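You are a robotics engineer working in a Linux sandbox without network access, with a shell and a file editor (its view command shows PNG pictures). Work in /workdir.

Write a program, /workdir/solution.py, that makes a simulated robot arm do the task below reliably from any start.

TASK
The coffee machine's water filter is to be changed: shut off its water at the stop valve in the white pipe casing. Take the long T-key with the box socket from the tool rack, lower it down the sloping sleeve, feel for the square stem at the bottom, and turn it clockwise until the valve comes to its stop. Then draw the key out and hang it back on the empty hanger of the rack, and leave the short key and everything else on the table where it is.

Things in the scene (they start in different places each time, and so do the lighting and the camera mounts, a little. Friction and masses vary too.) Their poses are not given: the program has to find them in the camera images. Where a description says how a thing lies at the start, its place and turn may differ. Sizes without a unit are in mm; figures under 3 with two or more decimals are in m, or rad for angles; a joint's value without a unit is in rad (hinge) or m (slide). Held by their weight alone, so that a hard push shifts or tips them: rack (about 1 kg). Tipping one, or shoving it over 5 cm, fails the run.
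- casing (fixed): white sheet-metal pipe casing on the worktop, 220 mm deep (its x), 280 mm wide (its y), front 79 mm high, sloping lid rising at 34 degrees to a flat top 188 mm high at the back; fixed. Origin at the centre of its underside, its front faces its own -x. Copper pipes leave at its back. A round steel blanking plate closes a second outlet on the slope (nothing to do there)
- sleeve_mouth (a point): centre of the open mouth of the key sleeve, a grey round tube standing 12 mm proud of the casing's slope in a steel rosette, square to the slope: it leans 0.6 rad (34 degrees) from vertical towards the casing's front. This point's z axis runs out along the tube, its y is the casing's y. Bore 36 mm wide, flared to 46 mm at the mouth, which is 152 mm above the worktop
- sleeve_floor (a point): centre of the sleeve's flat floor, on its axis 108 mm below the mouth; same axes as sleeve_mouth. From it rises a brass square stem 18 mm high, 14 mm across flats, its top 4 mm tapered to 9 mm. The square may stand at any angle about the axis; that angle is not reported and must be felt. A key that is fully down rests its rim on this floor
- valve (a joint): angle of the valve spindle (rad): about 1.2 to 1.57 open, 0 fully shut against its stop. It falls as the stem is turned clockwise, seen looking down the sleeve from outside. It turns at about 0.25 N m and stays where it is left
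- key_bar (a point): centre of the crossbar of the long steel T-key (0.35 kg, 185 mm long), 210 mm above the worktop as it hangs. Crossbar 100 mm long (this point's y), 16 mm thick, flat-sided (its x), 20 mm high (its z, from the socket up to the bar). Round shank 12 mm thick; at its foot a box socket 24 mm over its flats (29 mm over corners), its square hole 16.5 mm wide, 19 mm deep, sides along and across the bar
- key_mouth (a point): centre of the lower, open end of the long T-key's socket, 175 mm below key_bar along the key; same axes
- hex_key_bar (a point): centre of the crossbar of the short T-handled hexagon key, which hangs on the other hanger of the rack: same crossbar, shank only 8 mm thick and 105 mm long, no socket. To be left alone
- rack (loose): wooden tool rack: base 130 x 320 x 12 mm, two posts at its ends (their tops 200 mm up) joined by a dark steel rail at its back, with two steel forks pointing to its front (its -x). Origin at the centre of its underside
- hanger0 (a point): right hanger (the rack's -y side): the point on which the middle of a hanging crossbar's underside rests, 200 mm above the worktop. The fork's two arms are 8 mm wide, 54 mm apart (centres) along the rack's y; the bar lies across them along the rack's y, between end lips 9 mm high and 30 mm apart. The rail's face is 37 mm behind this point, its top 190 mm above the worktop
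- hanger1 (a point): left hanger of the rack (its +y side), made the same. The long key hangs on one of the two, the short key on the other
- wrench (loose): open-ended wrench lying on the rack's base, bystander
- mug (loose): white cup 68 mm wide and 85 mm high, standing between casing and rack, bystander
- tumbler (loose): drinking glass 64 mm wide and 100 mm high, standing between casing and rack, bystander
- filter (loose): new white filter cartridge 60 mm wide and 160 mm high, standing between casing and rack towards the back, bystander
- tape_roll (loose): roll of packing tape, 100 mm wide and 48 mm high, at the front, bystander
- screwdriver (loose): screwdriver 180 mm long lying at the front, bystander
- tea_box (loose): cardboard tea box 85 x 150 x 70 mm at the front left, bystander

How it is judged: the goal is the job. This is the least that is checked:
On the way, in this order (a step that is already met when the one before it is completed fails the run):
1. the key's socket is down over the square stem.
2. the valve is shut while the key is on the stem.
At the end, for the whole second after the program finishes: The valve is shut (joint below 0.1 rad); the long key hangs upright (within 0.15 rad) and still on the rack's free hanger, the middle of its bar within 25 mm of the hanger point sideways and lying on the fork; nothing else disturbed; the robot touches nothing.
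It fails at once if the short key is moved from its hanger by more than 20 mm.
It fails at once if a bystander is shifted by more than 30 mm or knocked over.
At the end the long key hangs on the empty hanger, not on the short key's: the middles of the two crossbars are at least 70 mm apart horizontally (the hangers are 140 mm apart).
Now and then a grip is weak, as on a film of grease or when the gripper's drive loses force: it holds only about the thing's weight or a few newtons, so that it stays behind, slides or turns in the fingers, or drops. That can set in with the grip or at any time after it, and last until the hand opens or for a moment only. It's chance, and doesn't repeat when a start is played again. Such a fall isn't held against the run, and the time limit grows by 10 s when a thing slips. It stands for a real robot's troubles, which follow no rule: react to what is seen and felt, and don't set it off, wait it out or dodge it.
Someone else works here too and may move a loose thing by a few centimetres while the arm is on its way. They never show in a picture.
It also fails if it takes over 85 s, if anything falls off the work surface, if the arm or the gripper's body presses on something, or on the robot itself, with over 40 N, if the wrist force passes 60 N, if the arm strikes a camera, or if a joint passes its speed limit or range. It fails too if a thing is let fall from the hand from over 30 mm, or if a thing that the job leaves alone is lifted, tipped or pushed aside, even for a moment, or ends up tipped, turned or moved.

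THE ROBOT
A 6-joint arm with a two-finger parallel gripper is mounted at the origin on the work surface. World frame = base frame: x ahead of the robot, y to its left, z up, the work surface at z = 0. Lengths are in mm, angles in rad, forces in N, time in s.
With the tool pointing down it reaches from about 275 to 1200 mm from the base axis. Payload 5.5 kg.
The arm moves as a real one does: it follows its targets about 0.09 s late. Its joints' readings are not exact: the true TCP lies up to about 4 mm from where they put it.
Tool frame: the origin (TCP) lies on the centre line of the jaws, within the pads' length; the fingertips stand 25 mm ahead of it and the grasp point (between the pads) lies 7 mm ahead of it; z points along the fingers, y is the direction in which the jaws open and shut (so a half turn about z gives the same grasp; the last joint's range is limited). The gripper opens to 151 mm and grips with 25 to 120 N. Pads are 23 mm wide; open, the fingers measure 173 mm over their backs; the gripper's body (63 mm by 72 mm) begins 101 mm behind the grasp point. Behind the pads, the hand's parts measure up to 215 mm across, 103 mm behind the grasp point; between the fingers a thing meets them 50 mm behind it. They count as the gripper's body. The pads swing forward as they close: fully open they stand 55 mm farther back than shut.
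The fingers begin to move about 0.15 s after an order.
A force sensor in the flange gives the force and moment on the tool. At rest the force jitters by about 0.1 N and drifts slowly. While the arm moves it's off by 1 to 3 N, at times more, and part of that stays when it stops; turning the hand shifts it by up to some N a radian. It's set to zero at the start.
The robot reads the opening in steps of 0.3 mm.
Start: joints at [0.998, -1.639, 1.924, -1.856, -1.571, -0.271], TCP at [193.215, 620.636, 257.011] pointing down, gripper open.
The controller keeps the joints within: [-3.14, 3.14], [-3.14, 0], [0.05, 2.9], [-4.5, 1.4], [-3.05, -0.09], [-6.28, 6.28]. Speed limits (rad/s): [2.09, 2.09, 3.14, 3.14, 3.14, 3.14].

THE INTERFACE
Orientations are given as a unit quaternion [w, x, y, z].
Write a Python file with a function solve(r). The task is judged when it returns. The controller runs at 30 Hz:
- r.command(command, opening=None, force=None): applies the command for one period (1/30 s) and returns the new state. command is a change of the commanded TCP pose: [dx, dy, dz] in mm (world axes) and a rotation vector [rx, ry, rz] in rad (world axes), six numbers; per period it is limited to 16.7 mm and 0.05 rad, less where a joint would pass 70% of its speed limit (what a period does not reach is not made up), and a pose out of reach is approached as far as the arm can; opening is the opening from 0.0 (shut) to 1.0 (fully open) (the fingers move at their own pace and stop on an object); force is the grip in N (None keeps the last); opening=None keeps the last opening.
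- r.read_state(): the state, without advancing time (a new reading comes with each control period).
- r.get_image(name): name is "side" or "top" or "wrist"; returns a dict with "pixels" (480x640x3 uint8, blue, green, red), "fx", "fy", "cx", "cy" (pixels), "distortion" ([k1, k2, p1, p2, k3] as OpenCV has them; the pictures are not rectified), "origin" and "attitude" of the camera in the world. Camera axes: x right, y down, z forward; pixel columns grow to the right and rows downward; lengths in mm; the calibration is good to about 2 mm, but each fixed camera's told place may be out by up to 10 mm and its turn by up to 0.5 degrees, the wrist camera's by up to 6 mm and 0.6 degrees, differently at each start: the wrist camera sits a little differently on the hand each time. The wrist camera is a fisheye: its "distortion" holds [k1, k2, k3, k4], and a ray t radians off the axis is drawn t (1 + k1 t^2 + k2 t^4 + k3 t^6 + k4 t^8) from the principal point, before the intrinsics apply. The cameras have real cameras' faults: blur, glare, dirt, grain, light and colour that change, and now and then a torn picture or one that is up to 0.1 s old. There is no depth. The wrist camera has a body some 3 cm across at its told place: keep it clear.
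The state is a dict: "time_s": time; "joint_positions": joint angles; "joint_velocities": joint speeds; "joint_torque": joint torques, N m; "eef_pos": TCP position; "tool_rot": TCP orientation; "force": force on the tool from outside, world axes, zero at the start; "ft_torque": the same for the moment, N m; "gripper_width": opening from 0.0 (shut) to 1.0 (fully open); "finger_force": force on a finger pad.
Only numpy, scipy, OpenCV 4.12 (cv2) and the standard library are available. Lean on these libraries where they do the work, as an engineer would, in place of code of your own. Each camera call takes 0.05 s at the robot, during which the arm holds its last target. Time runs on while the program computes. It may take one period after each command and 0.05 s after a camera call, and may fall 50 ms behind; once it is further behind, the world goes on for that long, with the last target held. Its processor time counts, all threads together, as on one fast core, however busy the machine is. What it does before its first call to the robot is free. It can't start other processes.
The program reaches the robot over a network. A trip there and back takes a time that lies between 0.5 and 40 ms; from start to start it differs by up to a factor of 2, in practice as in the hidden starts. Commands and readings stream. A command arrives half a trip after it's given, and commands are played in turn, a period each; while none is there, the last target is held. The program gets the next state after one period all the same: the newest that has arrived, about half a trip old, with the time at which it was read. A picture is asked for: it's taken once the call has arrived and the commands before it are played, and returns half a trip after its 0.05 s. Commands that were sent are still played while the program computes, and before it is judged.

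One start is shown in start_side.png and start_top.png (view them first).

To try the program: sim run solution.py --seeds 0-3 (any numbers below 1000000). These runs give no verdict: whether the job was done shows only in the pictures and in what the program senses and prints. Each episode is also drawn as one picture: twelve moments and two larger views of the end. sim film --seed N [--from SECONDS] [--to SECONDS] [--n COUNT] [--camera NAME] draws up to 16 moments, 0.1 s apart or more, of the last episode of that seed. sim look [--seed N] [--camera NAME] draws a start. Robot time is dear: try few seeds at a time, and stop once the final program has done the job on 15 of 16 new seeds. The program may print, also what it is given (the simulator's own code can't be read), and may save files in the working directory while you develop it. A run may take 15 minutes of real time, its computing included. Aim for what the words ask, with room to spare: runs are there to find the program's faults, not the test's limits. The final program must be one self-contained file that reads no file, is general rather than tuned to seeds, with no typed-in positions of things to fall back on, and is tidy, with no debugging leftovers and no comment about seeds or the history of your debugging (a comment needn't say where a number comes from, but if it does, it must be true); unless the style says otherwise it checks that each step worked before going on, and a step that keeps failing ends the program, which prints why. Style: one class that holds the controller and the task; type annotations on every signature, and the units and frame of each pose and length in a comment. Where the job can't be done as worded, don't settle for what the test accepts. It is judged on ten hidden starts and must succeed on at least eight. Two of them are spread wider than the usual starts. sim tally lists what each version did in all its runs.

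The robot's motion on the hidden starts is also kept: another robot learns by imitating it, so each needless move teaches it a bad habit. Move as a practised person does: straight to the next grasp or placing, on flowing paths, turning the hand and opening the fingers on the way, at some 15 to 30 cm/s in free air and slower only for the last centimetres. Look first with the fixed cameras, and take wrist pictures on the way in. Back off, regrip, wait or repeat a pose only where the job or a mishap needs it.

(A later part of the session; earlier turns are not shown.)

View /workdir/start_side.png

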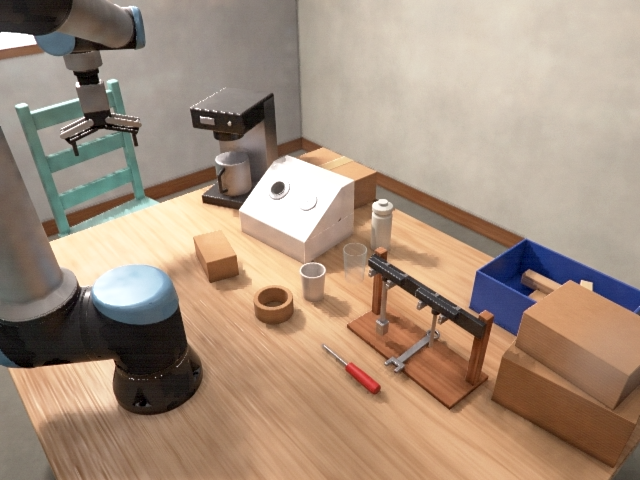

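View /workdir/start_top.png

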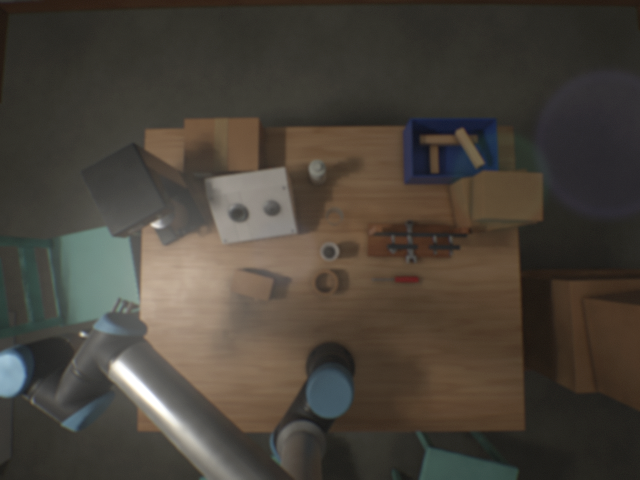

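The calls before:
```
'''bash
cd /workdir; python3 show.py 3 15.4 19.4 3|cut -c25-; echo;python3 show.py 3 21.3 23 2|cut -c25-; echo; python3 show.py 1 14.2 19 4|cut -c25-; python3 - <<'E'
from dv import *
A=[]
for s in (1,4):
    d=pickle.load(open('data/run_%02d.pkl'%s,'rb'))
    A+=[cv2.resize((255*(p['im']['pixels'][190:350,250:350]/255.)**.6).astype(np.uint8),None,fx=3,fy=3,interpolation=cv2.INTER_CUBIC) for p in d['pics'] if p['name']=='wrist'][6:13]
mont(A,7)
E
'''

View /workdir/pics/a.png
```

```text
] lag [0.2 0.4 0.6] F [-0.7 -1.2  2.2] T [ 2.35 -0.13 -0.  ] w 11.5 102 [90.35  0.    0.    0.    0.37 -0.01  0.36 -0.21]
] lag [0.2 0.4 0.6] F [-0.9 -1.3  1.1] T [ 2.44 -0.13 -0.  ] w 11.5 102 [91.05  0.    0.    0.    0.29  0.    0.37 -0.26]
] lag [0.1 0.3 0.7] F [-0.5 -1.5 -3.1] T [ 2.64 -0.25  0.01] w 11.5 103 [91.75  0.    0.    0.    3.78 -0.   -0.1  -0.4 ]
] lag [-0.1  0.1  0.4] F [ 0.7 -1.  -1.3] T [ 2.48 -0.13  0.01] w 11.5 102 [92.02  0.02  0.    0.    7.75  0.01 -0.53 -0.71]
] lag [ 0.1  0.1 -0. ] F [-1.7 -0.3 -0.5] T [ 1.85 -0.65 -0.02] w 11.5 102 [92.07  0.08  0.02 -0.02  2.66 -0.    1.18 -1.42]
] lag [0.1 0.1 0.1] F [-2.   0.6  0. ] T [ 1.77 -0.79  0.02] w 11.5 102 [92.24  0.14  0.09 -0.09  2.83 -0.01  1.53 -1.37]
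] lag [0.1 0.2 0.1] F [-2.1 -1.2  0.2] T [ 1.74 -0.94  0.  ] w 11.5 102 [92.44  0.19  0.18 -0.17  2.6  -0.    1.53 -1.53]
] lag [0.1 0.2 0.2] F [-2.   0.4 -0.3] T [ 1.7  -1.08 -0.  ] w 11.5 102 [92.66  0.23  0.26 -0.26  3.19 -0.01  1.46 -1.62]
] lag [0.1 0.2 0.1] F [-1.9  0.6 -0.9] T [ 1.67 -1.2   0.01] w 11.5 102 [92.79  0.29  0.34 -0.35  3.5  -0.01  1.4  -1.75]
] lag [0.1 0.2 0. ] F [-2.6  0.8 -0.6] T [ 1.64 -1.34  0.  ] w 11.5 102 [92.92  0.35  0.41 -0.45  2.99 -0.01  1.39 -1.85]
] lag [0.1 0.2 0. ] F [-2.3  0.4 -0.4] T [ 1.64 -1.46  0.  ] w 11.5 102 [93.06  0.41  0.48 -0.56  3.3  -0.02  1.2  -1.88]
] lag [0.2 0.2 0. ] F [-2.   0.5 -0.1] T [ 1.65 -1.56  0.01] w 11.5 102 [93.19  0.47  0.54 -0.66  2.99 -0.01  0.92 -1.83]
] lag [0.2 0.2 0. ] F [-2.8  0.5 -0.4] T [ 1.68 -1.69  0.02] w 11.5 102 [93.37  0.52  0.58 -0.74  3.36 -0.02  0.69 -1.75]
] lag [0.2 0.2 0. ] F [-2.6  0.7 -0.3] T [ 1.68 -1.79  0.01] w 11.5 102 [93.5   0.58  0.6  -0.81  2.77 -0.01  0.49 -1.66]
] lag [0.3 0.2 0.1] F [-2.1  0.  -0.3] T [ 1.68 -1.87  0.02] w 11.5 102 [93.7   0.63  0.61 -0.88  2.54 -0.02  0.28 -1.55]
] lag [0.3 0.2 0. ] F [-1.9  0.4 -1. ] T [ 1.68 -1.95  0.02] w 11.5 102 [93.88  0.68  0.62 -0.92  3.77 -0.01  0.06 -1.4 ]
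] lag [ 0.3  0.2 -0. ] F [-1.8  0.8 -0.9] T [ 1.66 -2.05  0.02] w 11.5 102 [94.    0.75  0.62 -0.95  3.62 -0.02 -0.11 -1.31]
] lag [ 0.3  0.2 -0. ] F [-1.7  0.1  0.3] T [ 1.64 -2.11  0.01] w 11.5 102 [94.12  0.82  0.61 -0.97  2.87 -0.03 -0.21 -1.1 ]
] lag [0.4 0.2 0. ] F [-2.3  1.3  1.6] T [ 1.6  -2.14  0.02] w 11.5 102 [94.35  0.87  0.61 -0.98  2.2  -0.02 -0.34 -0.85]
] lag [0.4 0.2 0.2] F [-1.8  1.   0.9] T [ 1.54 -2.11  0.01] w 11.5 102 [94.74  0.9   0.61 -0.98  1.78 -0.02 -0.28 -0.53]
] lag [0.5 0.2 0.2] F [-1.8  1.   2.4] T [ 1.54 -2.17  0.02] w 11.5 102 [95.13  0.92  0.61 -0.98  0.65 -0.03 -0.41 -0.38]
] lag [0.5 0.2 0.3] F [-1.8  0.8  2.1] T [ 1.51 -2.15  0.02] w 11.5 102 [95.63  0.92  0.61 -0.98 -0.04 -0.03 -0.34 -0.32]
] lag [0.5 0.1 0.3] F [-1.5  1.5  2.1] T [ 1.49 -2.18  0.01] w 11.5 102 [96.13  0.92  0.61 -0.98  0.41 -0.03 -0.3  -0.28]
] lag [0.5 0.2 0.3] F [-1.4  0.9  2.2] T [ 1.48 -2.18  0.02] w 11.5 102 [96.63  0.93  0.61 -0.98  0.51 -0.01 -0.28 -0.25]
] lag [0.5 0.2 0.3] F [-1.4  0.9  2.1] T [ 1.49 -2.18 -0.  ] w 11.5 102 [97.13  0.93  0.61 -0.98  0.46 -0.03 -0.29 -0.26]
] lag [0.5 0.2 0.7] F [-1.3  0.9  1.8] T [ 1.48 -2.19  0.01] w 11.5 102 [98.11  0.93  0.61 -0.98  0.47 -0.02 -0.29 -0.25]
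] lag [0.5 0.2 1.3] F [-1.6  1.2  1.9] T [ 1.49 -2.22  0.01] w 11.5 102 [99.52  0.93  0.61 -0.98  0.56 -0.03 -0.34 -0.3 ]
] lag [0.5 0.2 1.5] F [-1.2  1.8  2.3] T [ 1.46 -2.21  0.02] w 11.5 102 [101.12   0.93   0.61  -0.98   0.42  -0.02  -0.38  -0.29]
] lag [0.5 0.2 1.5] F [-1.3  1.6  2. ] T [ 1.48 -2.22  0.02] w 11.5 102 [102.7    0.93   0.61  -0.98   0.31  -0.02  -0.34  -0.33]
] lag [0.5 0.2 1.2] F [-1.2  1.4  2.2] T [ 1.49 -2.21  0.02] w 11.5 102 [103.92   0.93   0.61  -0.98   0.36  -0.04  -0.33  -0.29]
] lag [0.5 0.2 0.7] F [-1.7  1.4  2.7] T [ 1.48 -2.2   0.03] w 11.5 102 [104.78   0.93   0.61  -0.98   0.22  -0.03  -0.36  -0.27]
] lag [0.5 0.2 0.5] F [-1.6  1.3  2.5] T [ 1.47 -2.22  0.02] w 11.5 102 [105.4    0.93   0.61  -0.98   0.02  -0.03  -0.29  -0.28]
] lag [0.5 0.1 0.4] F [-1.7  1.   2.3] T [ 1.49 -2.21  0.03] w 11.5 102 [106.     0.93   0.61  -0.98   0.09  -0.04  -0.33  -0.31]
] lag [0.5 0.1 0.4] F [-1.7  1.1  2.3] T [ 1.5  -2.22  0.02] w 11.5 102 [106.6    0.93   0.61  -0.98   0.22  -0.01  -0.37  -0.28]
] lag [0.5 0.2 0.4] F [-1.6  0.8  2. ] T [ 1.49 -2.21  0.01] w 11.5 102 [107.2    0.93   0.61  -0.98   0.32  -0.03  -0.34  -0.29]
] lag [0.5 0.2 0.4] F [-1.7  1.1  2. ] T [ 1.49 -2.21  0.02] w 11.5 102 [107.8    0.93   0.61  -0.98   0.4   -0.03  -0.34  -0.31]
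] lag [0.5 0.2 0.4] F [-1.8  1.1  1.5] T [ 1.48 -2.25  0.01] w 11.5 102 [108.4    0.93   0.61  -0.98   0.33  -0.03  -0.34  -0.31]
] lag [-0.   0.1  0.3] F [ -2.7   1.1 -11.9] T [ 1.57 -2.65  0.01] w 11.5 104 [108.54   0.93   0.61  -0.98   9.14  -0.03  -0.71  -0.47]
] lag [-0.4  0.1 -0.4] F [-2.9  1.3 -9.8] T [ 1.52 -2.81  0.  ] w 11.5 104 [107.74   0.98   0.56  -1.01  17.18  -0.01  -1.64  -0.99]
] lag [ 0.3  0.1 -0.6] F [-2.2  1.9  2.4] T [ 1.34 -2.33  0.02] w 11.5 102 [107.34   1.06   0.51  -1.04   5.07  -0.01  -0.93  -0.8 ]

] lag [ 0.  -0.5 -0.2] F [0.7 2.5 5.6] T [-1.22 -2.15 -0.29] w 11.5 102 [107.34   2.7   -0.     2.17  -2.75   0.29   0.88   3.13]
] lag [ 0.  -0.5 -0.2] F [1.3 2.  5.3] T [-1.3  -2.05 -0.28] w 11.5 102 [107.34   2.73   0.04   2.32  -2.92   0.28   0.96   3.04]
] lag [ 0.  -0.5 -0.2] F [0.9 2.2 4.7] T [-1.35 -1.95 -0.27] w 11.5 102 [107.34   2.76   0.09   2.45  -2.62   0.27   1.     2.89]
] lag [-0.  -0.5 -0.2] F [1.2 2.9 4.9] T [-1.39 -1.85 -0.28] w 11.5 102 [107.34   2.79   0.13   2.57  -2.27   0.26   1.07   2.78]
] lag [-0.  -0.5 -0.2] F [1.8 2.9 4.8] T [-1.45 -1.75 -0.28] w 11.5 102 [107.34   2.82   0.18   2.69  -2.27   0.27   1.14   2.67]
] lag [-0.  -0.5 -0.2] F [1.7 2.5 4.6] T [-1.5  -1.67 -0.27] w 11.5 102 [107.34   2.85   0.23   2.8   -2.36   0.27   1.18   2.57]
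] lag [-0.  -0.5 -0.2] F [1.6 1.9 4.9] T [-1.54 -1.58 -0.28] w 11.5 102 [107.34   2.88   0.29   2.91  -2.21   0.28   1.25   2.48]
] lag [-0.1 -0.5 -0.2] F [1.8 1.7 4.7] T [-1.57 -1.49 -0.29] w 11.5 102 [107.34   2.91   0.34   3.01  -2.27   0.27   1.32   2.39]
] lag [-0.1 -0.4 -0.2] F [2.  1.9 4.5] T [-1.59 -1.33 -0.39] w 11.5 102 [107.34   2.94   0.4    3.11  -2.07   0.28   1.35   2.33]
] lag [-0.1 -0.4 -0.1] F [2.5 2.3 3.5] T [-1.61 -1.2  -0.51] w 11.5 102 [107.34   2.97   0.45   3.2   -1.84   0.41   1.44   2.03]
] lag [-0.1 -0.4 -0.1] F [2.3 2.3 3.6] T [-1.66 -1.12 -0.58] w 11.5 103 [107.34   2.92   0.51   3.27  -1.16   0.53   1.55   1.91]
] lag [-0.  -0.4 -0.1] F [2.4 2.7 4. ] T [-1.72 -1.08 -0.33] w 11.5 102 [107.34   2.87   0.57   3.34  -1.23   0.53   1.52   1.82]
] lag [-0.  -0.4 -0.1] F [3.2 2.8 3.6] T [-1.81 -1.09 -0.2 ] w 11.5 102 [107.34   2.82   0.63   3.41  -1.51   0.29   1.34   1.65]
] lag [-0.  -0.4 -0.1] F [2.7 3.  2.6] T [-1.91 -1.11 -0.06] w 11.5 102 [107.34   2.77   0.66   3.45  -0.75   0.16   1.03   1.45]
] lag [ 0.  -0.3 -0.1] F [2.4 3.4 2.4] T [-2.01 -1.18  0.  ] w 11.5 102 [107.34   2.72   0.68   3.48  -0.11   0.04   0.77   1.2 ]
] lag [ 0.1 -0.4 -1.4] F [2.7 4.2 2.4] T [-2.19 -1.09  0.02] w 11.5 102 [106.14   2.72   0.68   3.49   0.15  -0.02   0.28   0.71]
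] lag [ 0.  -0.5 -2.4] F [2.9 4.2 2.7] T [-2.17 -1.11  0.01] w 11.5 102 [104.68   2.72   0.68   3.49  -0.03  -0.03   0.18   0.33]
] lag [ 0.  -0.5 -3. ] F [2.8 4.  2.8] T [-2.21 -1.11 -0.  ] w 11.5 102 [102.9    2.72   0.68   3.49  -0.27  -0.01   0.14   0.32]
] lag [ 0.  -0.5 -3.7] F [2.8 3.9 3.2] T [-2.22 -1.09  0.02] w 11.5 102 [100.73   2.72   0.68   3.49  -0.36  -0.01   0.07   0.3 ]
] lag [ 0.  -0.5 -4.4] F [3.  3.6 2.6] T [-2.21 -1.1   0.01] w 11.5 102 [98.12  2.72  0.68  3.49 -0.65 -0.03  0.07  0.27]
] lag [ 0.  -0.5 -4.9] F [2.4 3.2 3.4] T [-2.21 -1.11 -0.  ] w 11.5 102 [95.28  2.72  0.68  3.49 -0.42 -0.01  0.11  0.26]
] lag [ 0.  -0.5 -5.3] F [2.6 4.  3. ] T [-2.24 -1.08  0.02] w 11.5 102 [92.25  2.72  0.68  3.49 -0.84 -0.02  0.07  0.26]
] lag [ 0.  -0.5 -5.6] F [2.7 3.8 2.9] T [-2.28 -1.06  0.  ] w 11.5 102 [89.02  2.72  0.68  3.49 -0.87 -0.02  0.03  0.2 ]
] lag [ 0.  -0.5 -6.6] F [3.1 3.4 2.9] T [-2.32 -1.    0.02] w 11.5 102 [85.01  2.72  0.68  3.49 -0.38 -0.01 -0.02 -0.01]

] lag [0.  0.1 0.8] F [ 1.9 -0.4 -4.6] T [ 1.79 -0.44 -0.  ] w 10.4 111 [91.76  0.    0.83 -0.36  3.81 -0.01  2.46 -1.12]
] lag [0.  0.2 0.1] F [ 2.  -0.5  0. ] T [ 1.53 -0.54  0.01] w 10.4 110 [92.04  0.04  0.98 -0.45  3.99 -0.01  2.06 -1.25]
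] lag [0.  0.4 0.3] F [ 2.  -0.5 -0.1] T [ 1.73 -0.47  0.03] w 10.4 110 [92.57  0.09  1.21 -0.56  0.5  -0.01  2.39 -1.15]
] lag [0.  0.4 0.4] F [ 1.4 -0.6 -0.3] T [ 1.89 -0.4   0.02] w 10.4 110 [93.24  0.09  1.36 -0.63  0.63 -0.01  1.9  -0.82]
] lag [0.  0.4 0.3] F [ 1.8 -0.8 -0.3] T [ 1.96 -0.4   0.02] w 10.4 110 [93.9   0.09  1.48 -0.68  0.51 -0.    1.73 -0.67]
] lag [0.  0.4 0.3] F [ 1.7 -1.  -0.2] T [ 1.98 -0.38 -0.  ] w 10.4 110 [94.57  0.09  1.58 -0.72  0.62 -0.    1.61 -0.64]
] lag [0.  0.4 0.3] F [ 1.3 -1.4 -0.5] T [ 2.01 -0.41  0.01] w 10.4 110 [95.24  0.09  1.66 -0.75  0.62  0.    1.53 -0.63]
] lag [0.  0.5 0.3] F [ 1.4 -1.4  0.1] T [ 2.05 -0.4   0.  ] w 10.4 110 [95.9   0.09  1.74 -0.79  0.57 -0.    1.48 -0.66]
] lag [0.  0.4 0.3] F [ 1.1 -1.1 -0. ] T [ 2.07 -0.39  0.02] w 10.4 110 [96.57  0.09  1.81 -0.82  0.23  0.    1.38 -0.63]
] lag [0.  0.5 0.4] F [ 1.3 -1.3  0.1] T [ 2.11 -0.39  0.01] w 10.4 110 [97.35  0.09  1.87 -0.85  0.45 -0.01  1.35 -0.64]
] lag [0.  0.4 1. ] F [ 1.2 -1.8  0. ] T [ 2.15 -0.38 -0.01] w 10.4 110 [98.87  0.09  1.92 -0.87  0.44  0.01  1.25 -0.61]
] lag [0.  0.4 1.4] F [ 1.6 -2.   0.2] T [ 2.16 -0.39 -0.  ] w 10.4 110 [100.99   0.09   1.96  -0.89   0.41   0.01   1.2   -0.59]
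] lag [0.  0.5 1.4] F [ 1.9 -1.7  0. ] T [ 2.15 -0.4  -0.  ] w 10.4 110 [103.05   0.09   2.01  -0.91   0.65   0.01   1.23  -0.58]
] lag [0.  0.5 0.8] F [ 1.4 -1.7 -0.5] T [ 2.13 -0.37  0.02] w 10.4 110 [104.46   0.09   2.05  -0.93   0.76   0.     1.26  -0.56]
] lag [ 0.1 -0.1  0.8] F [  0.8  -2.5 -14.2] T [ 2.59 -0.66  0.01] w 10.4 112 [105.36   0.09   2.09  -0.95   5.56  -0.01   1.13  -0.79]
] lag [ 0.1 -0.7 -0.3] F [  1.2  -2.6 -13. ] T [ 2.97 -0.61 -0.04] w 10.4 112 [104.29   0.14   2.06  -1.    20.47   0.02  -1.32  -1.23]
] lag [ 0.   0.4 -0.5] F [ 1.7 -2.2  0.9] T [ 2.44 -0.35 -0.01] w 10.4 110 [103.89   0.26   2.05  -1.01   1.6    0.02   0.23  -0.21]
] lag [ 0.1  0.4 -0.3] F [-0.2 -2.2  0.5] T [ 2.01 -0.88 -0.02] w 10.4 110 [103.89   0.38   2.06  -1.01   0.11   0.04   1.12  -0.48]
] lag [ 0.2  0.4 -0.2] F [-1.5 -2.7  0.1] T [ 1.89 -1.43 -0.13] w 10.4 110 [103.89   0.5    2.12  -1.07   0.17   0.03   1.26  -1.4 ]
] lag [ 0.3  0.5 -0.3] F [-2.3 -3.3  0. ] T [ 1.97 -1.71 -0.34] w 10.4 110 [103.89   0.62   2.17  -1.15   0.42   0.33   0.53  -1.38]
] lag [ 0.3  0.4 -0.3] F [-4.2 -3.8 -2.2] T [ 2.02 -1.98 -0.34] w 10.4 110 [103.89   0.74   2.17  -1.18   1.66   0.34  -0.02  -1.13]
] lag [ 0.4  0.4 -0.3] F [-5.  -4.4 -1.7] T [ 2.   -2.24 -0.34] w 10.4 110 [103.89   0.86   2.17  -1.19   1.87   0.35  -0.53  -0.83]
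] lag [ 0.4  0.4 -0.3] F [-6.7 -4.5 -2.4] T [ 1.94 -2.53 -0.33] w 10.4 110 [103.89   0.98   2.17  -1.19   2.31   0.35  -0.93  -0.52]
] lag [ 0.5  0.4 -0.3] F [-8.2 -4.7 -2.1] T [ 1.79 -2.79 -0.34] w 10.4 110 [103.89   1.1    2.14  -1.2    1.85   0.33  -1.29  -0.27]
] lag [ 0.5  0.3 -0.3] F [-8.8 -4.1 -2.9] T [ 1.69 -3.02 -0.32] w 10.4 110 [103.89   1.22   2.08  -1.2    3.31   0.34  -1.58   0.12]
] lag [ 0.5  0.3 -0.3] F [-10.7  -3.7  -3.2] T [ 1.47 -3.21 -0.31] w 10.4 110 [103.89   1.34   1.98  -1.17   3.37   0.33  -1.83   0.48]
] lag [ 0.6  0.2 -0.3] F [-10.5  -4.   -3.2] T [ 1.26 -3.35 -0.32] w 10.4 110 [103.89   1.46   1.85  -1.12   3.48   0.32  -1.85   0.93]
] lag [ 0.6  0.2 -0.3] F [-11.9  -3.1  -3.2] T [ 1.06 -3.48 -0.31] w 10.4 110 [103.89   1.57   1.71  -1.03   3.54   0.32  -1.92   1.37]
] lag [ 0.6  0.1 -0.3] F [-12.7  -2.5  -2.9] T [ 0.82 -3.55 -0.3 ] w 10.4 110 [103.89   1.65   1.56  -0.9    3.72   0.28  -1.91   1.76]
] lag [ 0.6  0.  -0.3] F [-13.1  -1.4  -3.1] T [ 0.47 -3.52 -0.24] w 10.4 110 [103.89   1.72   1.41  -0.75   3.37   0.25  -1.8    1.79]
] lag [ 0.6  0.  -0.3] F [-13.7  -0.7  -2.5] T [ 0.27 -3.49 -0.22] w 10.4 110 [103.89   1.78   1.27  -0.62   3.25   0.25  -1.66   1.69]
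] lag [ 0.6 -0.  -0.3] F [-14.5  -0.5  -2.9] T [ 0.1  -3.42 -0.22] w 10.4 110 [103.89   1.84   1.16  -0.49   3.17   0.24  -1.45   1.77]
] lag [ 0.6 -0.  -0.3] F [-14.4   0.1  -1.9] T [-0.04 -3.38 -0.21] w 10.4 110 [103.89   1.9    1.06  -0.36   2.95   0.23  -1.3    1.86]
] lag [ 0.6 -0.1 -0.4] F [-14.2   1.4  -1. ] T [-0.22 -3.31 -0.47] w 10.4 110 [103.89   1.96   0.97  -0.21   1.73   0.43  -1.15   1.9 ]
] lag [ 0.7 -0.1 -0.4] F [-13.6   0.9  -0.3] T [-0.32 -3.18 -0.26] w 10.4 110 [103.89   1.86   0.89  -0.08   1.17   0.44  -0.95   1.9 ]
] lag [ 0.8 -0.1 -0.4] F [-13.4   0.4   0.4] T [-0.24 -3.04 -0.04] w 10.4 110 [103.89   1.76   0.84   0.01  -0.03   0.14  -0.73   1.34]
```

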